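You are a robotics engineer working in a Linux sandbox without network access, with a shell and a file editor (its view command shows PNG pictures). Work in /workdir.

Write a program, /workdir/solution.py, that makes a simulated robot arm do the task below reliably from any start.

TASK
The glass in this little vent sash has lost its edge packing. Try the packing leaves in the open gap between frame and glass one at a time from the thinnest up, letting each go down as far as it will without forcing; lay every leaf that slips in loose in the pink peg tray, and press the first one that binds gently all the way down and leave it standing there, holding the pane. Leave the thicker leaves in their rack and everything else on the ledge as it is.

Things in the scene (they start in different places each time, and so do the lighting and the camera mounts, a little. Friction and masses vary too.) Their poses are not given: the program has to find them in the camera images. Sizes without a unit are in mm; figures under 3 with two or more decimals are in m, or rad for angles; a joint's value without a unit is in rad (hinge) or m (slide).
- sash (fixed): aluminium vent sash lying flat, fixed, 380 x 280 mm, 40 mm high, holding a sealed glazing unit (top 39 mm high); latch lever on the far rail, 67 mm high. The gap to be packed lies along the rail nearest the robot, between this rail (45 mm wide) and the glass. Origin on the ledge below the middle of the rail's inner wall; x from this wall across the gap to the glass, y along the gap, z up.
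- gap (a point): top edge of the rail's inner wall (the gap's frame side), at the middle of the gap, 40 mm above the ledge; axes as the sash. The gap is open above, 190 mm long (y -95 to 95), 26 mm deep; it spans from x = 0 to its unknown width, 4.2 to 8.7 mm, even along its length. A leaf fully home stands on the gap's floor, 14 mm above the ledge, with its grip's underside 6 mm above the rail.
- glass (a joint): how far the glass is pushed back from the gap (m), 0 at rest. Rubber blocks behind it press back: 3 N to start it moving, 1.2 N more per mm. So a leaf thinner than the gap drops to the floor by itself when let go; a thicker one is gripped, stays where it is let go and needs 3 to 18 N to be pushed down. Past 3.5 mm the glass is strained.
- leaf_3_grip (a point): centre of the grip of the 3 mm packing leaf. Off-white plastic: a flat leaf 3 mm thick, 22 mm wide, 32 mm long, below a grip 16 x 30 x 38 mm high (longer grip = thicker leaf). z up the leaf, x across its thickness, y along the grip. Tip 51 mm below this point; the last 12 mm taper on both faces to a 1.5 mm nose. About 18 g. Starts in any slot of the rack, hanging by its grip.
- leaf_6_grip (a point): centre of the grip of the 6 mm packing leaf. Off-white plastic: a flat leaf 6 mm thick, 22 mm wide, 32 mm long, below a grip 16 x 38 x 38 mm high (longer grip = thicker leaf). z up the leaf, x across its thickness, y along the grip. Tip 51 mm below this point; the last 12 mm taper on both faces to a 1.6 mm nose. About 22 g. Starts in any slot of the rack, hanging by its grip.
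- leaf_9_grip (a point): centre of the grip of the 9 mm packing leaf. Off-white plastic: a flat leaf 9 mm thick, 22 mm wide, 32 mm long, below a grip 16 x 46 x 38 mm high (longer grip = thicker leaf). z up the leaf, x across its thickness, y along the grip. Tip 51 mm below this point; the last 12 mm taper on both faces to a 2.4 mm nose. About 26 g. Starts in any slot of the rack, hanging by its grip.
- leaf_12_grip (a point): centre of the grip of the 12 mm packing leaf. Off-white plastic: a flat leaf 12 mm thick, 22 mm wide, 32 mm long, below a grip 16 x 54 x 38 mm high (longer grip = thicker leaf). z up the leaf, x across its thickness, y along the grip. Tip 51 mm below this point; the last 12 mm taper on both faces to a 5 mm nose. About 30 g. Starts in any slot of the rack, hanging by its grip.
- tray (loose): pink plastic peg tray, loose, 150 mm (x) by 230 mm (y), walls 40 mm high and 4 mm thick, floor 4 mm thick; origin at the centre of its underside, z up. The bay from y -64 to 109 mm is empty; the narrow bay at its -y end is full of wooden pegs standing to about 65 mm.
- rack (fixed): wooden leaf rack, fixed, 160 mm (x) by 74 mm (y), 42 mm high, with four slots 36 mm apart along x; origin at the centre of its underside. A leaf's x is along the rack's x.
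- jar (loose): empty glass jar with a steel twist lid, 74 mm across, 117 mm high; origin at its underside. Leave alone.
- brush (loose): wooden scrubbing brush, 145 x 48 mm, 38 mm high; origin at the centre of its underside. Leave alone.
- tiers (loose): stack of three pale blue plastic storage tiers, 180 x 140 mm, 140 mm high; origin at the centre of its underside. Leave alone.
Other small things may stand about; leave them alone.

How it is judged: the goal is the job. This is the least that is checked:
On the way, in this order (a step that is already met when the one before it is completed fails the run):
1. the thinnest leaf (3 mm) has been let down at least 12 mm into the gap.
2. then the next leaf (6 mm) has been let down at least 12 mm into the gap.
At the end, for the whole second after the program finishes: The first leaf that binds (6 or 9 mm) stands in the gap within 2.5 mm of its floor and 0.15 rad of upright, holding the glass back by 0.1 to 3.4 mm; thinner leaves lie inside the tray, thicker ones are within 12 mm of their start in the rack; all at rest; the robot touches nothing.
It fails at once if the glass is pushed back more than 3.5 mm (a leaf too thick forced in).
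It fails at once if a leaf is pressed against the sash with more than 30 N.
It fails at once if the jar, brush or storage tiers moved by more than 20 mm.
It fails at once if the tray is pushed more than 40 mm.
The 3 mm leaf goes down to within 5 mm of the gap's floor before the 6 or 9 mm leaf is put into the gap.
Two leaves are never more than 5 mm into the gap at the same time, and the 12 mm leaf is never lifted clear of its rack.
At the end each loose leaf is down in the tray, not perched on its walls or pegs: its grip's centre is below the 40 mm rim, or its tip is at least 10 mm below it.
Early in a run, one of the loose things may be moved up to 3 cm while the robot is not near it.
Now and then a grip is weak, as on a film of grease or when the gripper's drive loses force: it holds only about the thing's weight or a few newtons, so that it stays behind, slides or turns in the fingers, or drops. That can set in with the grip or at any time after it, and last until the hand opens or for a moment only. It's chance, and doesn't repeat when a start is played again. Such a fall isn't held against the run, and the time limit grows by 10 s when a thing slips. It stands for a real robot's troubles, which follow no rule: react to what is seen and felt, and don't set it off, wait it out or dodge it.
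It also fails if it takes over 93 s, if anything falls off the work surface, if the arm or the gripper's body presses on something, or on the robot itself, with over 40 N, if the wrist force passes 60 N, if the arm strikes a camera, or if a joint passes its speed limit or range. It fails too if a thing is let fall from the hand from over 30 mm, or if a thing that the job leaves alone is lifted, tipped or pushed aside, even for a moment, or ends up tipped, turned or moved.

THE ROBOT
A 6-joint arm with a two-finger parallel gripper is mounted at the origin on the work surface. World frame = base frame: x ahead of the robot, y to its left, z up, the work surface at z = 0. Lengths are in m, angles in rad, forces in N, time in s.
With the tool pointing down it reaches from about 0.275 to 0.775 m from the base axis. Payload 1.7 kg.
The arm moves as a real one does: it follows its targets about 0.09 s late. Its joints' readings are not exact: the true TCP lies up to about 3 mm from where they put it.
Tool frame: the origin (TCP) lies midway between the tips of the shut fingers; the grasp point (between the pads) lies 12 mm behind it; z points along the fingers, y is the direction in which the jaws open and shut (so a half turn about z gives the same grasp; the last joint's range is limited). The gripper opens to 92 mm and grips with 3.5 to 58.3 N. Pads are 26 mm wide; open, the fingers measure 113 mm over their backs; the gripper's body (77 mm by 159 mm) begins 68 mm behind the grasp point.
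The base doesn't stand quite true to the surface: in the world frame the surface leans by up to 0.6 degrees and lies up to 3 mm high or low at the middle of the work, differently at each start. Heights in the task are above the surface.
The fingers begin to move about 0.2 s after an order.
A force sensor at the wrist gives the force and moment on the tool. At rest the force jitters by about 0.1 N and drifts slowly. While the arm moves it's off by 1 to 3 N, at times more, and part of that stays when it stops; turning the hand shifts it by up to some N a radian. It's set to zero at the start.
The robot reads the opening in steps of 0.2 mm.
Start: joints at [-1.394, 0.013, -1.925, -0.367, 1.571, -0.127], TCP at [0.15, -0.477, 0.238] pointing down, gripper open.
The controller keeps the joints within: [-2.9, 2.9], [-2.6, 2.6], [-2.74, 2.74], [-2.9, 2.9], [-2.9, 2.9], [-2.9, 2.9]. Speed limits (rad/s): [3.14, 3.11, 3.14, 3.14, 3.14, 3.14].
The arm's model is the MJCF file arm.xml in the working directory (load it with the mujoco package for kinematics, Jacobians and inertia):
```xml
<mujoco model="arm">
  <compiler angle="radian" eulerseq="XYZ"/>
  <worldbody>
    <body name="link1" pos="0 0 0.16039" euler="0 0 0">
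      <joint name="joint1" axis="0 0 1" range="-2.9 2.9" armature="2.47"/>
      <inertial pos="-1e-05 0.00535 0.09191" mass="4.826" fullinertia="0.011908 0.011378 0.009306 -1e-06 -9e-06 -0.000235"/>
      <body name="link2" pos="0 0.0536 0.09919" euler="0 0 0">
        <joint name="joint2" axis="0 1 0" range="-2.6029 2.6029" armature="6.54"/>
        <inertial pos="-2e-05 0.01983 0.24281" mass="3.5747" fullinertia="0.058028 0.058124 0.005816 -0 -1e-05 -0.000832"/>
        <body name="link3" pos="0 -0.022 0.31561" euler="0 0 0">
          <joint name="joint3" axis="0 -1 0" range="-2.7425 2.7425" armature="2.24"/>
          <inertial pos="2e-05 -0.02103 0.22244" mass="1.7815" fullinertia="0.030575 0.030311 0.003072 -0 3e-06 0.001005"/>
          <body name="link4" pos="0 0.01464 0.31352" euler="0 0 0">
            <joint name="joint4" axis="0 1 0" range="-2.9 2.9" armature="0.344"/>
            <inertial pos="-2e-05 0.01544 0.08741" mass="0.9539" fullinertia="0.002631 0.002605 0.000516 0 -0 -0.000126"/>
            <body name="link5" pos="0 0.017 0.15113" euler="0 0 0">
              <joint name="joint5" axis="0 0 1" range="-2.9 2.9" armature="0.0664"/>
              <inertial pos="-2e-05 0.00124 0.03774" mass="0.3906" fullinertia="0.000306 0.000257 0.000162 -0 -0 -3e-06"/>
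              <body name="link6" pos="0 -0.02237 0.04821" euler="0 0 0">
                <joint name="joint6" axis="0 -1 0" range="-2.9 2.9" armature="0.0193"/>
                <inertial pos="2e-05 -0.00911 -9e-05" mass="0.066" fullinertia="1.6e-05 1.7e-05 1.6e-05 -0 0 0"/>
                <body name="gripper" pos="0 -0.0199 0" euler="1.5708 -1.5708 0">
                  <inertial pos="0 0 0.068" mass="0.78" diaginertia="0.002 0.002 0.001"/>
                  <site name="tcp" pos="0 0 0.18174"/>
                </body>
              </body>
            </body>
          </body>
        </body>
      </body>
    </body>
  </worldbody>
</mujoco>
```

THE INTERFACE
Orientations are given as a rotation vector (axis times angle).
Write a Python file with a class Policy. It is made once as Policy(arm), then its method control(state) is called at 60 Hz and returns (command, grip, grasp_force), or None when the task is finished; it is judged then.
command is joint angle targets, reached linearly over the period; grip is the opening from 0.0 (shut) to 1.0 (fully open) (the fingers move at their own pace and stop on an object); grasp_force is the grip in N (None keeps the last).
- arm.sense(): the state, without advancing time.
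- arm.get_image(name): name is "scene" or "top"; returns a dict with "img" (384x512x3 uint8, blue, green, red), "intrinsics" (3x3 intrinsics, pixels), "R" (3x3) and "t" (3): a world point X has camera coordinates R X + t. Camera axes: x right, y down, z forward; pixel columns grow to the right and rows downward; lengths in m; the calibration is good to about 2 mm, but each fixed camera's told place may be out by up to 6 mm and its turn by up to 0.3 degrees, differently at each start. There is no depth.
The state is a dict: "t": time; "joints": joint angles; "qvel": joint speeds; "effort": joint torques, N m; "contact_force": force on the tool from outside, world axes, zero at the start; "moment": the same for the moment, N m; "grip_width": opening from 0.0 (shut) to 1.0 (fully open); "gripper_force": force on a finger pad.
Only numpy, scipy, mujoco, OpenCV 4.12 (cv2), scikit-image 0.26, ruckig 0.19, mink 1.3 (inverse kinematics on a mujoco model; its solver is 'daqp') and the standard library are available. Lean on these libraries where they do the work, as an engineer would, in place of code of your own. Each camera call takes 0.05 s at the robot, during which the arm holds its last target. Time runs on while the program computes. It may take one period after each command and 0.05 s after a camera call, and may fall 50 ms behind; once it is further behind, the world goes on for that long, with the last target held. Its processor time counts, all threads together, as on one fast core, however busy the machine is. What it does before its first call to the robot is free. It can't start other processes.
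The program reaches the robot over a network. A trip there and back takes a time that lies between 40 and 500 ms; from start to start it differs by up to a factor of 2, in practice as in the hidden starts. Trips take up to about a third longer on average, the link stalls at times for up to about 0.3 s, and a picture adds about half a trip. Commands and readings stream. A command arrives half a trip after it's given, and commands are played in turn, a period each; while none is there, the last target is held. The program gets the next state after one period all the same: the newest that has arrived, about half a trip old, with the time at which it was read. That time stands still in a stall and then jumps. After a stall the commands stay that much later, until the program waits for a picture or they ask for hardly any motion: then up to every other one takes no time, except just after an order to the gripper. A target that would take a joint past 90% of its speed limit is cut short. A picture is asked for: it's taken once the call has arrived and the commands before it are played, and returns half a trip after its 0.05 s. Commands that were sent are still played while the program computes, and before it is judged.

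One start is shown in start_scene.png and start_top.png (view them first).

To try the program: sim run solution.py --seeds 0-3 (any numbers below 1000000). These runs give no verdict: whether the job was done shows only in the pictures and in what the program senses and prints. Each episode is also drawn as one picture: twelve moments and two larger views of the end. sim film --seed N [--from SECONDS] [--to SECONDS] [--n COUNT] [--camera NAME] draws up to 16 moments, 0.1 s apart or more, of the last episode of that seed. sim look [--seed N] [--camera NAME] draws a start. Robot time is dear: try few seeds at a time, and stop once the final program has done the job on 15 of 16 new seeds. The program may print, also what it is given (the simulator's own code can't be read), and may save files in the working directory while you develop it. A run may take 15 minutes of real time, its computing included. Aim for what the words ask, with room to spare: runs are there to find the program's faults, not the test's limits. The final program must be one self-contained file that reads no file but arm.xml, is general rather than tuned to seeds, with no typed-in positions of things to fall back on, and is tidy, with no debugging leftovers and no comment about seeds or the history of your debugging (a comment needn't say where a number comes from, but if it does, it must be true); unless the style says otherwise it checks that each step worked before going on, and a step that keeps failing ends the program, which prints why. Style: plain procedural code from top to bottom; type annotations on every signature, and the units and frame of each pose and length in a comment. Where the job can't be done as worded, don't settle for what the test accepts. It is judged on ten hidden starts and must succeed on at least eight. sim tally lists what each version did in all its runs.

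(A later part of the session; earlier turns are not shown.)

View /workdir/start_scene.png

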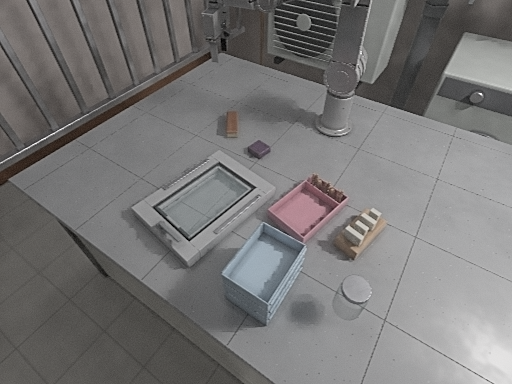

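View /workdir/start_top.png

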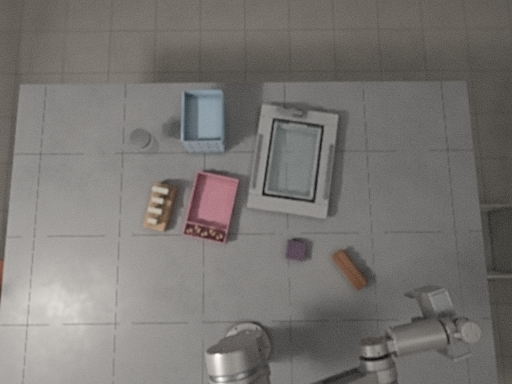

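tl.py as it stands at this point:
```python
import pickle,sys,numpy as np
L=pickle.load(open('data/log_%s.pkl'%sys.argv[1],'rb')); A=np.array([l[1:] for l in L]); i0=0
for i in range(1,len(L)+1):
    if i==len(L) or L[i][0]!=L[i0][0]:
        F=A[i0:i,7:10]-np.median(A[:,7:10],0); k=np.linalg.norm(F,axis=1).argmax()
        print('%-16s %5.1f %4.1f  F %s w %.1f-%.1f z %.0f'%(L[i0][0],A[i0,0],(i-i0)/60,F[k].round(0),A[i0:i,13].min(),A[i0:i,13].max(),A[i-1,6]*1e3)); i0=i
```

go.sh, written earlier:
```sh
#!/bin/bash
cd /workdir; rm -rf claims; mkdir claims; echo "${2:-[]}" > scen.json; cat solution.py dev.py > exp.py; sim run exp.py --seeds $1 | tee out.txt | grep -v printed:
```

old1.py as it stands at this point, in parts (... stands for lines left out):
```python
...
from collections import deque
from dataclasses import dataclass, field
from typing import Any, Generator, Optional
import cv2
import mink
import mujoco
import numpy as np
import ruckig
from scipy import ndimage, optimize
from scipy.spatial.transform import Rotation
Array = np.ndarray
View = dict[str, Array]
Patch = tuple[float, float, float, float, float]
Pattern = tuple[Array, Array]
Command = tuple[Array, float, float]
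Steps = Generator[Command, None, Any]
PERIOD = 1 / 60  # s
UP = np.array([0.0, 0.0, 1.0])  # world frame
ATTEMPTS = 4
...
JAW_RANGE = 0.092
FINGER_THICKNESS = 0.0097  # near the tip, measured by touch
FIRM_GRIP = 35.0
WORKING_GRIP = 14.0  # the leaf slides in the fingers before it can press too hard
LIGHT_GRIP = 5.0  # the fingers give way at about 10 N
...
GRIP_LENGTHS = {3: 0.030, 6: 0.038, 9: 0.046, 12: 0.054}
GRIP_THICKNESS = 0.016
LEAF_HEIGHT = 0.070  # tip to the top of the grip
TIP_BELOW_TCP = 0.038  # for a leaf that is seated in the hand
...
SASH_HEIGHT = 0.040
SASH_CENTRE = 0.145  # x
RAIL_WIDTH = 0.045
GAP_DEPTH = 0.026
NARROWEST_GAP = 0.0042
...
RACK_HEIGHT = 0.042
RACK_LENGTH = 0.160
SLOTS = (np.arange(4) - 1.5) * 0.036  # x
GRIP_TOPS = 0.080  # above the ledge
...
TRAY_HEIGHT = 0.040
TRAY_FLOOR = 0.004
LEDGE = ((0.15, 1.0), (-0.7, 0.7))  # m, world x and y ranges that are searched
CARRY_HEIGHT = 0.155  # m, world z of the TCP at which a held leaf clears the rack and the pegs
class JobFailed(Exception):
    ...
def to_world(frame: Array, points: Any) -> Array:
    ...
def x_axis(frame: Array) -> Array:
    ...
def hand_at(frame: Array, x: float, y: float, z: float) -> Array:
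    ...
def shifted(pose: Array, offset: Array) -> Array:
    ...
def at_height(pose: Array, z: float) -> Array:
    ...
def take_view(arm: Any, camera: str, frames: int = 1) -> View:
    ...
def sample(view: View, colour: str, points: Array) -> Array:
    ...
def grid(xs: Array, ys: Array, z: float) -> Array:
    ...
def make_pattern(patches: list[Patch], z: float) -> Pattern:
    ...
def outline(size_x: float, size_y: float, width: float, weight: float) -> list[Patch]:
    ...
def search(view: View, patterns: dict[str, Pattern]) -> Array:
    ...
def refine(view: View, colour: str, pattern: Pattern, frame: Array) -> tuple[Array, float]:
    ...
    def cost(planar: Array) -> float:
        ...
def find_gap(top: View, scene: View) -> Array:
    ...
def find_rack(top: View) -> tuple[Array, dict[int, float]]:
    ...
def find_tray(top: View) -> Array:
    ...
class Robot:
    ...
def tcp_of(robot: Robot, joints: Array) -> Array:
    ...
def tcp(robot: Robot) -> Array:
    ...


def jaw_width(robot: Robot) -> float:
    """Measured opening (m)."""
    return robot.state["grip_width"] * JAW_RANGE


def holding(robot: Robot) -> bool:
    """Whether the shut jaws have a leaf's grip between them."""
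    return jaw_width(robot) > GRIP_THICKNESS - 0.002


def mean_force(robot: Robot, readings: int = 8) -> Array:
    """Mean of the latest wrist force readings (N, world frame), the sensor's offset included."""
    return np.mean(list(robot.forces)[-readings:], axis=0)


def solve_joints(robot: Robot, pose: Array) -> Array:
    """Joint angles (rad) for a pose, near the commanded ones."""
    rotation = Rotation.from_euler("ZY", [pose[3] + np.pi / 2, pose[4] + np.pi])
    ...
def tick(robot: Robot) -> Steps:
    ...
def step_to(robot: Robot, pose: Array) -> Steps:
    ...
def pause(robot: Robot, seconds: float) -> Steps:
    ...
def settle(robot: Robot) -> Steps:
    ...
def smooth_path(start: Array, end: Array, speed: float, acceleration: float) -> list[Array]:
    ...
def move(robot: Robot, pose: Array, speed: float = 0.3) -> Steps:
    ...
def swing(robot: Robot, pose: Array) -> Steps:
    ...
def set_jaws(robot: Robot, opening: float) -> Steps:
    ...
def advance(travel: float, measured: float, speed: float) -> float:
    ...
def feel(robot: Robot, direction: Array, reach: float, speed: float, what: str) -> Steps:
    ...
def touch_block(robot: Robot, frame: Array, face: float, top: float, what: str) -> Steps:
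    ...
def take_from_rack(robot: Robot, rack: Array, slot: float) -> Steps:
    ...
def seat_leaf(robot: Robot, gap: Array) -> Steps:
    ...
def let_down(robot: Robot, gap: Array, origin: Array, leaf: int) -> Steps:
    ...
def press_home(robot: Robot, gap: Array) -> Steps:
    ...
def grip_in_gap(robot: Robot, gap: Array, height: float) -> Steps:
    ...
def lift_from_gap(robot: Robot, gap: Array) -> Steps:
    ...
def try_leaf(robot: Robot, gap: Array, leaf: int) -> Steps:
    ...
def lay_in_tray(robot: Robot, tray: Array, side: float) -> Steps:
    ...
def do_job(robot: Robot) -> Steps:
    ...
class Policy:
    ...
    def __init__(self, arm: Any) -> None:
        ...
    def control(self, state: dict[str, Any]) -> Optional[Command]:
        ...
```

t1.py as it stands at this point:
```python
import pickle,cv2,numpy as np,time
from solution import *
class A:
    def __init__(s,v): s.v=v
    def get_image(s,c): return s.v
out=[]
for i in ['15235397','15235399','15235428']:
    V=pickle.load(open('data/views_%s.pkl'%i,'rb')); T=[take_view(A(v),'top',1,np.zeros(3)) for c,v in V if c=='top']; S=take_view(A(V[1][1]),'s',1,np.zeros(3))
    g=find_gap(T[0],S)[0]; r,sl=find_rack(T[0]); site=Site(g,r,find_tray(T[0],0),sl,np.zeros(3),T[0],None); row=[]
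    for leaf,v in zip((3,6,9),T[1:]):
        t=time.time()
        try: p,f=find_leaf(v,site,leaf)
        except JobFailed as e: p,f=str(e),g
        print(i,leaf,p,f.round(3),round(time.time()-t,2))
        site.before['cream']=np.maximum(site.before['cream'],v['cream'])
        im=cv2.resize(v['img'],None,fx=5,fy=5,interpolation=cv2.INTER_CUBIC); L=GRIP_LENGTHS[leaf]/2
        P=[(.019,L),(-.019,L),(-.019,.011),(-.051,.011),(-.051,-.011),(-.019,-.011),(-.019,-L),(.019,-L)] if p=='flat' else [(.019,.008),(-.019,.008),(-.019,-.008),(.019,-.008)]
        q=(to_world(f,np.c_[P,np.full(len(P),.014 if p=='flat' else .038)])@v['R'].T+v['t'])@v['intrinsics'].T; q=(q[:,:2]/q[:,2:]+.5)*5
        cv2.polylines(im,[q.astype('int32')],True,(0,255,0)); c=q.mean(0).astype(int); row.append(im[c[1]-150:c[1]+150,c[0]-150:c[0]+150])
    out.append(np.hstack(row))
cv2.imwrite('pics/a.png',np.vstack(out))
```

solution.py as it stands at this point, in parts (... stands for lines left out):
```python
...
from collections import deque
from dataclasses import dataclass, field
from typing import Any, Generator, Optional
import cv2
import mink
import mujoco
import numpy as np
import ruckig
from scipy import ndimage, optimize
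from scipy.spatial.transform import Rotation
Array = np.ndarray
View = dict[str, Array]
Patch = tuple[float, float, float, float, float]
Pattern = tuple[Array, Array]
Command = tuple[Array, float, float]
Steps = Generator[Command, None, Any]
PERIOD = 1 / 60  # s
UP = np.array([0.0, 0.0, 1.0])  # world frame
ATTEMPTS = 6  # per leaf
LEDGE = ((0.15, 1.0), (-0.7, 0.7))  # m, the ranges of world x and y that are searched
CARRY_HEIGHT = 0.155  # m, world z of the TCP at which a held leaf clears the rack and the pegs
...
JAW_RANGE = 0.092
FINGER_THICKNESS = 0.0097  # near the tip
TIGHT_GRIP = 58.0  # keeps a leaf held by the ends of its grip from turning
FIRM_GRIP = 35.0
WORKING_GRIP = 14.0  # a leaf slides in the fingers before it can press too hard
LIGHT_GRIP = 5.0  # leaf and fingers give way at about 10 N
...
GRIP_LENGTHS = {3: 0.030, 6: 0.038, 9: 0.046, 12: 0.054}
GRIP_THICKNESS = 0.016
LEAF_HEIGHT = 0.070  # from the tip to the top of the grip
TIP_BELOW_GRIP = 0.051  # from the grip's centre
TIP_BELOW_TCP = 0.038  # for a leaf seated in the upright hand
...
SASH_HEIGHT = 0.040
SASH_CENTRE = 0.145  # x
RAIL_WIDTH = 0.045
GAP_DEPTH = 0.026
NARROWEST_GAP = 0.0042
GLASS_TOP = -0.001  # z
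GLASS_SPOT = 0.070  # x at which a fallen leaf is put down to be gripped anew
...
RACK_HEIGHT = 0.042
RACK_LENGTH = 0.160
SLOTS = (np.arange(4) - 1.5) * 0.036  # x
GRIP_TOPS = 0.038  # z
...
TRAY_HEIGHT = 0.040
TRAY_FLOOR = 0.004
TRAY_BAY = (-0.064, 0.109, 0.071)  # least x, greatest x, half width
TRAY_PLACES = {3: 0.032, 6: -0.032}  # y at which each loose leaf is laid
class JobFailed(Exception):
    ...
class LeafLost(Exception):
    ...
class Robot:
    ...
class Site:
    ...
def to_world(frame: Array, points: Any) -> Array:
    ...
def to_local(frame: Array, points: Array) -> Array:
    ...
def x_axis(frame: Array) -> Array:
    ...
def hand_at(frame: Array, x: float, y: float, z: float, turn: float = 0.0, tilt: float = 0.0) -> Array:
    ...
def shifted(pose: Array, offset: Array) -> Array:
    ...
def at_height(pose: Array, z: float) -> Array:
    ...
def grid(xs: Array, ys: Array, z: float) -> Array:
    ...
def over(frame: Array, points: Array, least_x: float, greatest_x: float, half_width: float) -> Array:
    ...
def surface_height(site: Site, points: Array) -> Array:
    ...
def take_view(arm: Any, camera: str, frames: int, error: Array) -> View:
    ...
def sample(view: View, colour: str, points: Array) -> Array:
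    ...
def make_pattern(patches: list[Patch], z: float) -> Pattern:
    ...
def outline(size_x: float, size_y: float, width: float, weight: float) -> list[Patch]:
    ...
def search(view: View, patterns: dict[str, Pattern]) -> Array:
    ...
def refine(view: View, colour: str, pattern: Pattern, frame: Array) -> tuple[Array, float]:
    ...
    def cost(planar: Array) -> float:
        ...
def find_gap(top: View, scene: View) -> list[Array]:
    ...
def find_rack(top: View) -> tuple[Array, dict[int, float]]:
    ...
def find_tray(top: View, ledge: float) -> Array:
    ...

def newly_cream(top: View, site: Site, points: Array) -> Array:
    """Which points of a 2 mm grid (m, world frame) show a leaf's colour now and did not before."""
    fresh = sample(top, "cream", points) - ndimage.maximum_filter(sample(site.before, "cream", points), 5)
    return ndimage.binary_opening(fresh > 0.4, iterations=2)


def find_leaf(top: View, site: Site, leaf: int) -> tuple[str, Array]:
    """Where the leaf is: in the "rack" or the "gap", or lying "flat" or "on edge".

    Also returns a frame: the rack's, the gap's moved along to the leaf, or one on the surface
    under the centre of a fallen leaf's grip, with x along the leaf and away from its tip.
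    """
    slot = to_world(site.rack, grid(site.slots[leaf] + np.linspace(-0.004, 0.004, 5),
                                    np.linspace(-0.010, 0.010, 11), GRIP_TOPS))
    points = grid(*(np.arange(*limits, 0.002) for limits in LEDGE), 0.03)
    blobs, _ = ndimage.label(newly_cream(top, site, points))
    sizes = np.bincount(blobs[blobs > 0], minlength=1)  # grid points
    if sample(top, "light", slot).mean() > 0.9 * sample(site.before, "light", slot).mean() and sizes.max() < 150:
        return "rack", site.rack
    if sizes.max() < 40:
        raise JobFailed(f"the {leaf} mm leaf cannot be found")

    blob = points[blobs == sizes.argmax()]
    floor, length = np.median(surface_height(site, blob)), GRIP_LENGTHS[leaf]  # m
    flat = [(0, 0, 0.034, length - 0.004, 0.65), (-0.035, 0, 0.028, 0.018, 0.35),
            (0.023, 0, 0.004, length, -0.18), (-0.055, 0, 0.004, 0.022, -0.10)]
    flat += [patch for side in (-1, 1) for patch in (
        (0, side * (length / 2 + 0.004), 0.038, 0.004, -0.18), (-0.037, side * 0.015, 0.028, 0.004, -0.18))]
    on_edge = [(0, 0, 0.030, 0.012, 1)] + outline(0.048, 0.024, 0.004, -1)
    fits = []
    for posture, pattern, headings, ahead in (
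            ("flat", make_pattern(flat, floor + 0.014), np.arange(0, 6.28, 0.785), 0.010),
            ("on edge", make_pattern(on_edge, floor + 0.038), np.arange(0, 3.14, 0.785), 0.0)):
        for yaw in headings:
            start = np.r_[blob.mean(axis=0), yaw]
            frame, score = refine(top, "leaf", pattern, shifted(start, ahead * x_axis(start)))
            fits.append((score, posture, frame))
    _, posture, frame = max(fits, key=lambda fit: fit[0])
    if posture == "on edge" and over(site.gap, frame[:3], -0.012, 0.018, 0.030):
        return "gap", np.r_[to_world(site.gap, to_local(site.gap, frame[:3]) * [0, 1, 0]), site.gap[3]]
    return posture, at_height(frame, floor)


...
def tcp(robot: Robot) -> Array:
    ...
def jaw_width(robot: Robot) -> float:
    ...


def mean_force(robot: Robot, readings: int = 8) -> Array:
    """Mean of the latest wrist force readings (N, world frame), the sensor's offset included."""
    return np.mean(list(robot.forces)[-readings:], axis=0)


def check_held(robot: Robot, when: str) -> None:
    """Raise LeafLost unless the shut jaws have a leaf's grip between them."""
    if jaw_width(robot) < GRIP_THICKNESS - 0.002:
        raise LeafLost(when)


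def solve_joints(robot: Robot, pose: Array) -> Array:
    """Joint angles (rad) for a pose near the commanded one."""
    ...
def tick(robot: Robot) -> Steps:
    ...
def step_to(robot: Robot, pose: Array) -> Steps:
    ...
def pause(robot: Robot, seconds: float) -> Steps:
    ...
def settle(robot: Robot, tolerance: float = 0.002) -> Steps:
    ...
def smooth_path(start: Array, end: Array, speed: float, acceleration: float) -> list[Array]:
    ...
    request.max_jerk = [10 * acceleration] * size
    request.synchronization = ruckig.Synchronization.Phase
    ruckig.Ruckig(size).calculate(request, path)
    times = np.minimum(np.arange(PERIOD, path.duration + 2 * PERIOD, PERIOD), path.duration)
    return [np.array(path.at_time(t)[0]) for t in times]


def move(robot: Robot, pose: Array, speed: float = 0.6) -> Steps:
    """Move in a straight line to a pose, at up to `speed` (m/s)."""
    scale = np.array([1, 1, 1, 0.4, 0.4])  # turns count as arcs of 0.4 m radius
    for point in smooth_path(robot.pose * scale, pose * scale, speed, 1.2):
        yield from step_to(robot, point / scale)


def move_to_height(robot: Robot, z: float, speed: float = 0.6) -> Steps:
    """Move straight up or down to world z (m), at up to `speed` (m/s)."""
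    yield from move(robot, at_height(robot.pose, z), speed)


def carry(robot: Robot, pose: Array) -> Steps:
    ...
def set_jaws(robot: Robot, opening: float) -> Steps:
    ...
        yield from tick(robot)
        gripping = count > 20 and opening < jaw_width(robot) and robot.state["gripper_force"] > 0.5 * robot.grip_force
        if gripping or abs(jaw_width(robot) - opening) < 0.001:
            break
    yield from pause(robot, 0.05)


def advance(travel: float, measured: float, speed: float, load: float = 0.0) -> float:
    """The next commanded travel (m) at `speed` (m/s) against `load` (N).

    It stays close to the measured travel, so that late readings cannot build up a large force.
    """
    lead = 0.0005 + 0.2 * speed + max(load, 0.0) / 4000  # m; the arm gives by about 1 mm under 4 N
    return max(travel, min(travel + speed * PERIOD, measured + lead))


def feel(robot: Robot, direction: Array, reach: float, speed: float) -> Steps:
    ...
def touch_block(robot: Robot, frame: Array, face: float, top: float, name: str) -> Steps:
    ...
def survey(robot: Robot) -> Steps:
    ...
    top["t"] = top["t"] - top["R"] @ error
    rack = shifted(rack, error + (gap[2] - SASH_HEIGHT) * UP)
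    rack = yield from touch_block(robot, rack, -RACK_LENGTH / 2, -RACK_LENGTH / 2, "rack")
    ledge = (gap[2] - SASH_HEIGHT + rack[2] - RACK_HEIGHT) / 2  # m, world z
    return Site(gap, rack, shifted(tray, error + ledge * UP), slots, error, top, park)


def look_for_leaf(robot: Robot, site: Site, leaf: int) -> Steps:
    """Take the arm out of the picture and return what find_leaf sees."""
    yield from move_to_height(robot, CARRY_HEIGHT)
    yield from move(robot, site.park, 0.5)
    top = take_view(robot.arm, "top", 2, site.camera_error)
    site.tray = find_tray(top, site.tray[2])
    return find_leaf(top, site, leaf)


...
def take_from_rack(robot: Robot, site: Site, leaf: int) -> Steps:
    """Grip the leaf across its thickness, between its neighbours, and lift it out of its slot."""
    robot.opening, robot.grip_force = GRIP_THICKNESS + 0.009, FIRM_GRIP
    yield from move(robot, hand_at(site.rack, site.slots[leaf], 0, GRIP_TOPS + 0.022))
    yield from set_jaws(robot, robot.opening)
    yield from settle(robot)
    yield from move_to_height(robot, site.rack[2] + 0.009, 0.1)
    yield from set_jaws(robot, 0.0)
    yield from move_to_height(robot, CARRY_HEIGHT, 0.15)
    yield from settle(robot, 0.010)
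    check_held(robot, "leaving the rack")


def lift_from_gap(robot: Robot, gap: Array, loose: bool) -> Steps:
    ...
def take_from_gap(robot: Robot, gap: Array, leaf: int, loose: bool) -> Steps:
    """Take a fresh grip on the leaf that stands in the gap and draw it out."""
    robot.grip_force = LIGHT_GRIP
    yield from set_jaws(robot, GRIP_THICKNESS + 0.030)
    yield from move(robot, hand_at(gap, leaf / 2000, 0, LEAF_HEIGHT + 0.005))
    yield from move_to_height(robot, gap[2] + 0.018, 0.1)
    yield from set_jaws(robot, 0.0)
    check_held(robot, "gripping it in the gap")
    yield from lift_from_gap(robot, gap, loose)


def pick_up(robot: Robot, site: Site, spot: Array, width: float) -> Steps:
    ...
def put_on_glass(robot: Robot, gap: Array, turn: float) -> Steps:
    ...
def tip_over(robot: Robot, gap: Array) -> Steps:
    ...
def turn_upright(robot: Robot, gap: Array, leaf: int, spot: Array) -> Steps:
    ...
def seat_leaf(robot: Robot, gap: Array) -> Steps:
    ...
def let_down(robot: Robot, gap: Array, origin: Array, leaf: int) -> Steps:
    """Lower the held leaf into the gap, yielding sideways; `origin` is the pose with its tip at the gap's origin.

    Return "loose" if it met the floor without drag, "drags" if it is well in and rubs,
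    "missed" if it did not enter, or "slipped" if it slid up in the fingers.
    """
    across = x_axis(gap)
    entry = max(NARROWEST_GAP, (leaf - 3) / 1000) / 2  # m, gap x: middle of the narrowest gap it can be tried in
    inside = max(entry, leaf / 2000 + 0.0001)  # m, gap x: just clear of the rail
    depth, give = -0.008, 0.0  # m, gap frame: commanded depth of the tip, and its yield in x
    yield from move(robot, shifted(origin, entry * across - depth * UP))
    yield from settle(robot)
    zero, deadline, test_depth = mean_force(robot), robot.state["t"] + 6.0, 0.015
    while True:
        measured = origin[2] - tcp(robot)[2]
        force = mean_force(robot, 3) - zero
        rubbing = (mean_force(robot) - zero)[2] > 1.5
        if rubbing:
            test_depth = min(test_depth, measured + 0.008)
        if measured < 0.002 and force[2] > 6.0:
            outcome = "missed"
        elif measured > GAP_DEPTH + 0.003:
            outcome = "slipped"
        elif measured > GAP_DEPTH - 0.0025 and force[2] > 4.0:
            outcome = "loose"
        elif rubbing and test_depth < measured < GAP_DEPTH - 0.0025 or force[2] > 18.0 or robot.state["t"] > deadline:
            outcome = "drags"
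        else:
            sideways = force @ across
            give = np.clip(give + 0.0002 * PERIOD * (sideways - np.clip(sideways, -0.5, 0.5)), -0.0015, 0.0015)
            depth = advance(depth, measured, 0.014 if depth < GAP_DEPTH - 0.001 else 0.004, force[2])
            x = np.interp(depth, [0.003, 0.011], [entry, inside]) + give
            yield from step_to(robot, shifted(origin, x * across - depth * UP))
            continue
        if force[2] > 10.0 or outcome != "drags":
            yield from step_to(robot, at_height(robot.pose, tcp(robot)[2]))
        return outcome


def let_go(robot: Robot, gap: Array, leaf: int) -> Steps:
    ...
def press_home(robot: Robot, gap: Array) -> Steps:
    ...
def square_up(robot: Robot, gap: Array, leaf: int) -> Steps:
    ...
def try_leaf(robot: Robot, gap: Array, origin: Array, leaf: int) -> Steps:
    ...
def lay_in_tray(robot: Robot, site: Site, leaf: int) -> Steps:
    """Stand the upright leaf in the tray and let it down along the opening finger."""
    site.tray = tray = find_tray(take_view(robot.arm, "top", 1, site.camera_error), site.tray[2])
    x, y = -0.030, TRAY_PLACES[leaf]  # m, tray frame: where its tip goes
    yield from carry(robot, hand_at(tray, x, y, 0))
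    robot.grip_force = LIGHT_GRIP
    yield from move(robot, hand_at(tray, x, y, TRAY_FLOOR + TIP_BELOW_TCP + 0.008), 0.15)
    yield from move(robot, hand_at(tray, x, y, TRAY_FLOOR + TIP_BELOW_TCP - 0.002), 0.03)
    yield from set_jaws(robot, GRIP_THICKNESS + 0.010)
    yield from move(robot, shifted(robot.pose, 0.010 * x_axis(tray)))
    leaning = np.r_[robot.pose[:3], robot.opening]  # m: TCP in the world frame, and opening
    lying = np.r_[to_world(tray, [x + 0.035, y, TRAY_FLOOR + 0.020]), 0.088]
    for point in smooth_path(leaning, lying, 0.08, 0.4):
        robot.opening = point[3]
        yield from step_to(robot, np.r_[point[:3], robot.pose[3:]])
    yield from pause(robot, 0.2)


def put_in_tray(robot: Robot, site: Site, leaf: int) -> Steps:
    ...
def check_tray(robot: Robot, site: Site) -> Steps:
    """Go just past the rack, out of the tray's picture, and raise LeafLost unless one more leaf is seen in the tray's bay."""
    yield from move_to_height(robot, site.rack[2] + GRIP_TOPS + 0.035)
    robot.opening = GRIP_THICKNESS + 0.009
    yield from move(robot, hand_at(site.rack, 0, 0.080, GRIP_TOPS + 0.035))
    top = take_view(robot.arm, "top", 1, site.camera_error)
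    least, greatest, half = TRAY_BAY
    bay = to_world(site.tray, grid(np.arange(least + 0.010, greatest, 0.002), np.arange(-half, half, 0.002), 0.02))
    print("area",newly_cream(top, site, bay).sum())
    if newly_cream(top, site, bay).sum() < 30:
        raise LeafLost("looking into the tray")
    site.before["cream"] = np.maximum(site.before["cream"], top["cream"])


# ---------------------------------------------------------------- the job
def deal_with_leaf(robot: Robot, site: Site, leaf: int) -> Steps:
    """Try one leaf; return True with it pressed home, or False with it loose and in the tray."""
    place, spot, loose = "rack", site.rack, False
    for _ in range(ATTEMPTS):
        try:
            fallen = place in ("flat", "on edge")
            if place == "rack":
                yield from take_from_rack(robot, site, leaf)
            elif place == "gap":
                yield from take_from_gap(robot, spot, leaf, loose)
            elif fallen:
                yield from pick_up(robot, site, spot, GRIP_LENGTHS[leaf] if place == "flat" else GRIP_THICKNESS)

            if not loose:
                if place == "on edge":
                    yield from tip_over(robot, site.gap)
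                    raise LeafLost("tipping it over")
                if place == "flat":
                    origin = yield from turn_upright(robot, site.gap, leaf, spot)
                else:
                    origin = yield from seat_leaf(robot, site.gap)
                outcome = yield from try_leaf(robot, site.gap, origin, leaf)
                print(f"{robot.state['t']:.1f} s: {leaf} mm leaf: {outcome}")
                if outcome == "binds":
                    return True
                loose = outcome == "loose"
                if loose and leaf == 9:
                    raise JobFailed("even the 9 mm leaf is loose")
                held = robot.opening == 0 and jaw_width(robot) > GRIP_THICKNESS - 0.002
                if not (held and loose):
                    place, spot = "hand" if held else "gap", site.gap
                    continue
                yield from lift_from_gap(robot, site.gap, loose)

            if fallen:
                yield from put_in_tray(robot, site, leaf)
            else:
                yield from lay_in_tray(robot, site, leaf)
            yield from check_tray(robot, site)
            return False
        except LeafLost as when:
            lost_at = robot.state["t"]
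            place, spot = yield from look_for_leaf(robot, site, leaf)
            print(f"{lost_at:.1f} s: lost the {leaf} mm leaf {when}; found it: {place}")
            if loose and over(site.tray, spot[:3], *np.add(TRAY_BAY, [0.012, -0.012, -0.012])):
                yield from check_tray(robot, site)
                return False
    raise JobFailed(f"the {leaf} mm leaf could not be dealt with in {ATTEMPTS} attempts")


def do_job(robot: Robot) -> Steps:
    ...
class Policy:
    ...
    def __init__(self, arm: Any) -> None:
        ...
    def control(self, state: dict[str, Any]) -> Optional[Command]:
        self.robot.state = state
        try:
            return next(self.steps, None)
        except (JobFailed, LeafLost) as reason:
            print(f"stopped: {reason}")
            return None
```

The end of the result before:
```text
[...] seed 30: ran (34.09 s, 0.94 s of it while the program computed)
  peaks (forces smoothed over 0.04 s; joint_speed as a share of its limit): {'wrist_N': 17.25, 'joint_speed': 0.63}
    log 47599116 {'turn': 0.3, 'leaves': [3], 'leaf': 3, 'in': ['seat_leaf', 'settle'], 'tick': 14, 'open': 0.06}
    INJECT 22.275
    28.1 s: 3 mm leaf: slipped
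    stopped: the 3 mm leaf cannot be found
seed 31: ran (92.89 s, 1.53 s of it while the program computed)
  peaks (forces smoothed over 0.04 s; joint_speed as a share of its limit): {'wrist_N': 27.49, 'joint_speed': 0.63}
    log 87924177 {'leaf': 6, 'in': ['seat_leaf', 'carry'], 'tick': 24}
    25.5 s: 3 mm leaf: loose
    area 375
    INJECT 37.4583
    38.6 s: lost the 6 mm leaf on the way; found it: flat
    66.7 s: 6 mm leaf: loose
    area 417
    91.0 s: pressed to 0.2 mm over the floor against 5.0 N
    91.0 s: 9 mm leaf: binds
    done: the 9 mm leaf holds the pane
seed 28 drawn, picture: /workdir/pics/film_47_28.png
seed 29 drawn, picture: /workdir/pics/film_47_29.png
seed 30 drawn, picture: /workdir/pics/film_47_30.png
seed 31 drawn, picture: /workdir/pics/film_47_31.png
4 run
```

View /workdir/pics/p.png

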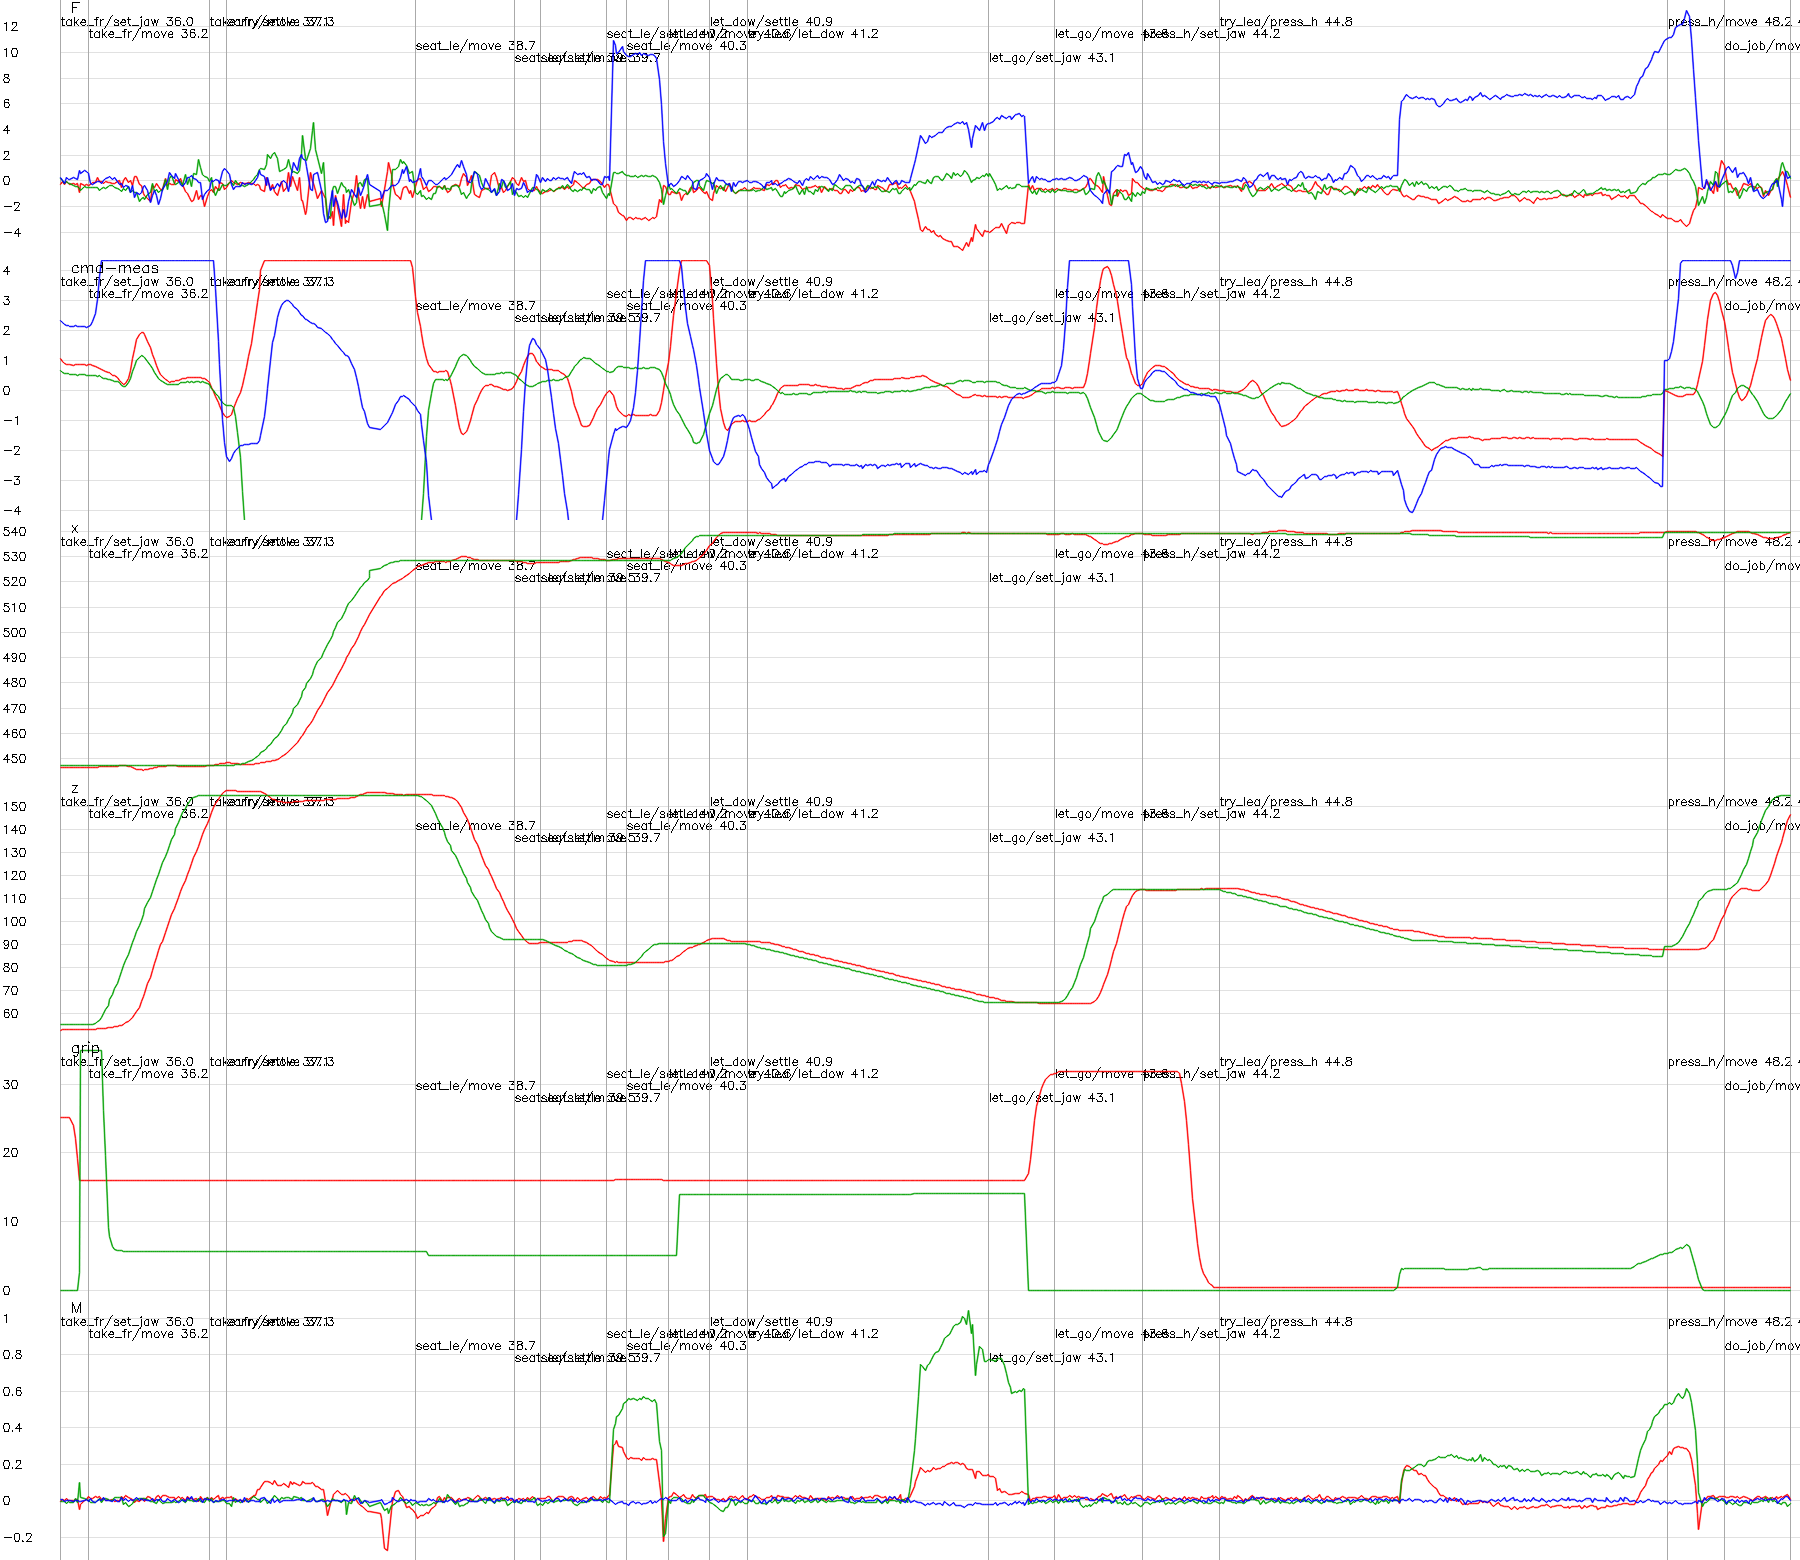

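```bash
cd /workdir; python3 - <<'E'
import pickle,cv2,numpy as np
r=[]
for i in (28473577,47599116):
    V=pickle.load(open('data/views_%d.pkl'%i,'rb')); r.append(cv2.resize(V[-1][1]['img'][130:270,130:360],None,fx=4,fy=4,interpolation=cv2.INTER_CUBIC))
cv2.imwrite('pics/a.png',np.hstack(r))
E
python3 tl.py 47599116 | tail -22; sim film --seed 30 --from 21 --to 31 --n 12
```

View /workdir/pics/a.png

```text
touch_b/move      15.7  0.6  F [-10.  -6.  15.] w 0.4-0.4 z 97
tfr/move          16.3  0.8  F [-0. -0.  2.] w 0.4-25.1 z 100
tfr/settle        17.1  0.1  F [ 1.  0. -2.] w 25.1-25.1 z 99
tfr/move          17.2  0.7  F [1. 1. 1.] w 25.1-25.1 z 55
tfr/set_jaw       17.9  0.4  F [ 0.  1. -1.] w 15.9-25.1 z 49
tfr/move          18.4  0.9  F [ 0.  1. -4.] w 15.9-15.9 z 129
carry/move        19.3  1.5  F [-4.  2.  2.] w 15.9-15.9 z 157
seat_le/move      20.8  0.8  F [-0. -2. -1.] w 15.9-15.9 z 102
seat_le/settle    21.6  0.2  F [ 0.  0. -1.] w 15.9-15.9 z 87
seat_le/move      21.8  0.5  F [ 0. -0.  2.] w 15.9-15.9 z 81
seat_le/settle    22.3  0.1  F [-2. -1. 10.] w 15.9-16.1 z 79
seat_le/move      22.4  0.3  F [-2. -1. 10.] w 16.1-51.5 z 79
let_dow/move      22.7  0.3  F [-1. -0.  0.] w 55.8-75.9 z 89
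let_dow/settle    23.0  0.3  F [-1.  0.  1.] w 53.2-75.9 z 88
try_lea/let_dow   23.3  3.6  F [0. 1. 1.] w 0.4-49.1 z 50
let_go/set_jaw    26.9  0.5  F [-0. -0.  0.] w 0.4-15.9 z 50
let_go/move       27.4  0.7  F [-0. -0. -3.] w 16.1-16.4 z 111
take_fr/set_jaw   28.1  0.5  F [ 0. -0. -1.] w 16.4-45.6 z 111
take_fr/move      28.6  1.1  F [-1. -2. -0.] w 45.6-46.0 z 64
take_fr/set_jaw   29.7  0.6  F [ 1.  0. -1.] w 2.0-46.0 z 58
look_fo/move      30.3  1.9  F [ 1. -3.  4.] w 2.0-2.2 z 237
                  32.2  0.0  F [-2. -2. -0.] w 2.0-2.0 z 237
picture: /workdir/pics/part_0_30.png
```

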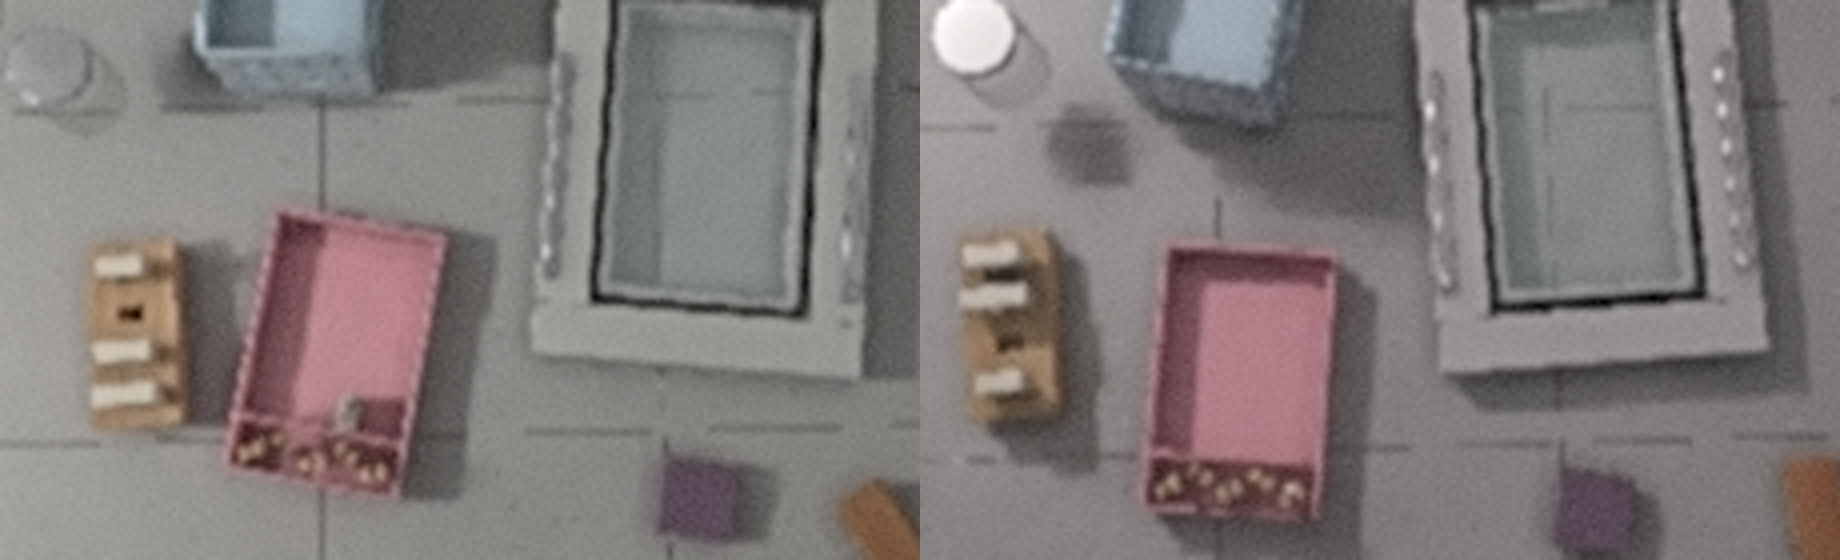

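```bash
cd /workdir; python3 - <<'E'
s=open('solution.py').read()
def R(a,b,n=1):
    global s
    assert s.count(a)==n,(a,s.count(a))
    s=s.replace(a,b)
R("speed: float = 0.6","speed: float = 0.5",2)
R("move(robot, site.park, 0.5)","move(robot, site.park)")
R('''    print("area",newly_cream(top, site, bay).sum())\n''','')
R('''def advance(''','''def close_on(robot: Robot, width: float, when: str) -> Steps:
    """Shut the jaws on a grip `width` (m) wide; if they meet anything else, open them again and raise LeafLost."""
    opening = robot.opening
    yield from set_jaws(robot, 0.0)
    if abs(jaw_width(robot) - width) > 0.003:
        yield from set_jaws(robot, opening)
        raise LeafLost(when)


def advance(''')
R('''    yield from set_jaws(robot, 0.0)
    yield from move_to_height(robot, CARRY_HEIGHT, 0.15)''','''    yield from close_on(robot, GRIP_THICKNESS, "gripping it in the rack")
    yield from move_to_height(robot, CARRY_HEIGHT, 0.15)''')
R('''    yield from set_jaws(robot, 0.0)
    check_held(robot, "gripping it in the gap")''','''    yield from close_on(robot, GRIP_THICKNESS, "gripping it in the gap")''')
R('''    yield from set_jaws(robot, 0.0)
    check_held(robot, "picking it up")''','''    yield from close_on(robot, width, "picking it up")''')
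R('''    yield from set_jaws(robot, 0.0)
    check_held(robot, "straightening it")''','''    yield from close_on(robot, GRIP_LENGTHS[leaf], "straightening it")''')
R('''        yield from set_jaws(robot, 0.0)
        check_held(robot, "over the rail")''','''        yield from close_on(robot, GRIP_THICKNESS, "over the rail")''')
R('''    yield from set_jaws(robot, 0.0)
    yield from move_to_height(robot, gap[2] + TIP_BELOW_GRIP + 0.020)''','''    yield from close_on(robot, GRIP_LENGTHS[leaf], "gripping it on the glass")
    yield from move_to_height(robot, gap[2] + TIP_BELOW_GRIP + 0.020)''')
R('''    while True:
        measured = origin''','''    while True:
        check_held(robot, "over the gap")
        measured = origin''')
R('''TIP_BELOW_TCP + 0.008), 0.15)
''','''TIP_BELOW_TCP + 0.008), 0.15)
    check_held(robot, "over the tray")
''')
R('''def look_for_leaf(robot: Robot, site: Site, leaf: int) -> Steps:
    """Take the arm out of the picture and return what find_leaf sees."""''','''def look_for_leaf(robot: Robot, site: Site, leaf: int, loose: bool) -> Steps:
    """Take the arm out of the picture and return what find_leaf sees, or "tray" for a loose leaf that is in it."""''')
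R('''    return find_leaf(top, site, leaf)
''','''    place, spot = find_leaf(top, site, leaf)
    if loose and over(site.tray, spot[:3], *TRAY_BAY):
        remember_leaves(site, top)
        return "tray", spot
    return place, spot
''')
R('''def find_leaf(top''','''def remember_leaves(site: Site, top: View) -> None:
    """Count the leaves in this view as known, so that they are not taken for a fallen one later."""
    site.before["cream"] = np.maximum(site.before["cream"], top["cream"])


def find_leaf(top''')
R('''    site.before["cream"] = np.maximum(site.before["cream"], top["cream"])


# ---''','''    remember_leaves(site, top)


# ---''')
R("look_for_leaf(robot, site, leaf)","look_for_leaf(robot, site, leaf, loose)")
R('''            if loose and over(site.tray, spot[:3], *np.add(TRAY_BAY, [0.012, -0.012, -0.012])):
                yield from check_tray(robot, site)
''','''            if place == "tray":
''')
R('''                held = robot.opening == 0 and jaw_width(robot) > GRIP_THICKNESS - 0.002
''','''                held = robot.opening == 0 and holding(robot)
''')
R('''def check_held(robot: Robot, when: str) -> None:
    """Raise LeafLost unless the shut jaws have a leaf's grip between them."""
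    if jaw_width(robot) < GRIP_THICKNESS - 0.002:''','''def holding(robot: Robot) -> bool:
    """Whether the shut jaws have a leaf's grip between them."""
    return jaw_width(robot) > GRIP_THICKNESS - 0.002


def check_held(robot: Robot, when: str) -> None:
    """Raise LeafLost if the leaf has left the hand."""
    if not holding(robot):''')
R("except (JobFailed, LeafLost) as","except JobFailed as")
open('solution.py','w').write(s)
E
./go.sh 32-35 '[{"turn":0.3,"leaves":[3],"leaf":3,"in":["seat_leaf","settle"],"tick":14,"open":0.06},{"leaf":3,"in":["lay_in_tray","carry"],"tick":72,"len":20},{"leaf":3,"in":["lift_from_gap"],"tick":2,"len":50},{"leaf":6,"in":["take_from_rack"],"tick":135,"len":25}]'
```

```text
seed 32: stopped at 103.01 s: out of time (103.01 s, 1.93 s of it while the program computed)
  peaks (forces smoothed over 0.04 s; joint_speed as a share of its limit): {'wrist_N': 28.48, 'joint_speed': 0.65}
    log 31543401 {'turn': 0.3, 'leaves': [3], 'leaf': 3, 'in': ['seat_leaf', 'settle'], 'tick': 14, 'open': 0.06}
    INJECT 21.1833
    22.0 s: the grip feels weak; gripping again
    23.6 s: lost the 3 mm leaf over the rail; found it: on edge
    38.7 s: lost the 3 mm leaf tipping it over; found it: flat
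    72.2 s: 3 mm leaf: loose
    92.1 s: 6 mm leaf: loose
seed 33: ran (78.58 s, 1.43 s of it while the program computed)
  peaks (forces smoothed over 0.04 s; joint_speed as a share of its limit): {'wrist_N': 27.04, 'joint_speed': 0.68}
    log 80592619 {'leaf': 3, 'in': ['lift_from_gap'], 'tick': 2, 'len': 50}
    25.5 s: 3 mm leaf: loose
    INJECT 25.5417
    28.7 s: lost the 3 mm leaf on the way; found it: gap
    49.4 s: the grip feels weak; gripping again
    54.0 s: 6 mm leaf: loose
    76.7 s: pressed to -0.3 mm over the floor against 5.6 N
    76.7 s: 9 mm leaf: binds
    done: the 9 mm leaf holds the pane
seed 34: ran (92.58 s, 1.8 s of it while the program computed)
  peaks (forces smoothed over 0.04 s; joint_speed as a share of its limit): {'wrist_N': 28.75, 'joint_speed': 0.57}
    log 88040987 {'leaf': 6, 'in': ['take_from_rack'], 'tick': 135, 'len': 25}
    23.3 s: the grip feels weak; gripping again
    29.8 s: 3 mm leaf: slipped
    40.6 s: 3 mm leaf: loose
    INJECT 51.4583
    52.5 s: lost the 6 mm leaf leaving the rack; found it: rack
    67.2 s: 6 mm leaf: loose
    90.6 s: pressed to -0.2 mm over the floor against 7.9 N
    90.6 s: 9 mm leaf: binds
    done: the 9 mm leaf holds the pane
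seed 35: ran (50.01 s, 1.02 s of it while the program computed)
  peaks (forces smoothed over 0.04 s; joint_speed as a share of its limit): {'wrist_N': 15.32, 'joint_speed': 0.63}
    log 15217150 {'leaf': 3, 'in': ['lay_in_tray', 'carry'], 'tick': 72, 'len': 20}
    25.0 s: 3 mm leaf: loose
    INJECT 27.4917
    29.0 s: lost the 3 mm leaf over the tray; found it: tray
    48.1 s: pressed to -0.2 mm over the floor against 5.6 N
    48.1 s: 6 mm leaf: binds
    done: the 6 mm leaf holds the pane
seed 32 drawn, picture: /workdir/pics/film_51_32.png
seed 33 drawn, picture: /workdir/pics/film_51_33.png
seed 34 drawn, picture: /workdir/pics/film_51_34.png
seed 35 drawn, picture: /workdir/pics/film_51_35.png
4 run
```

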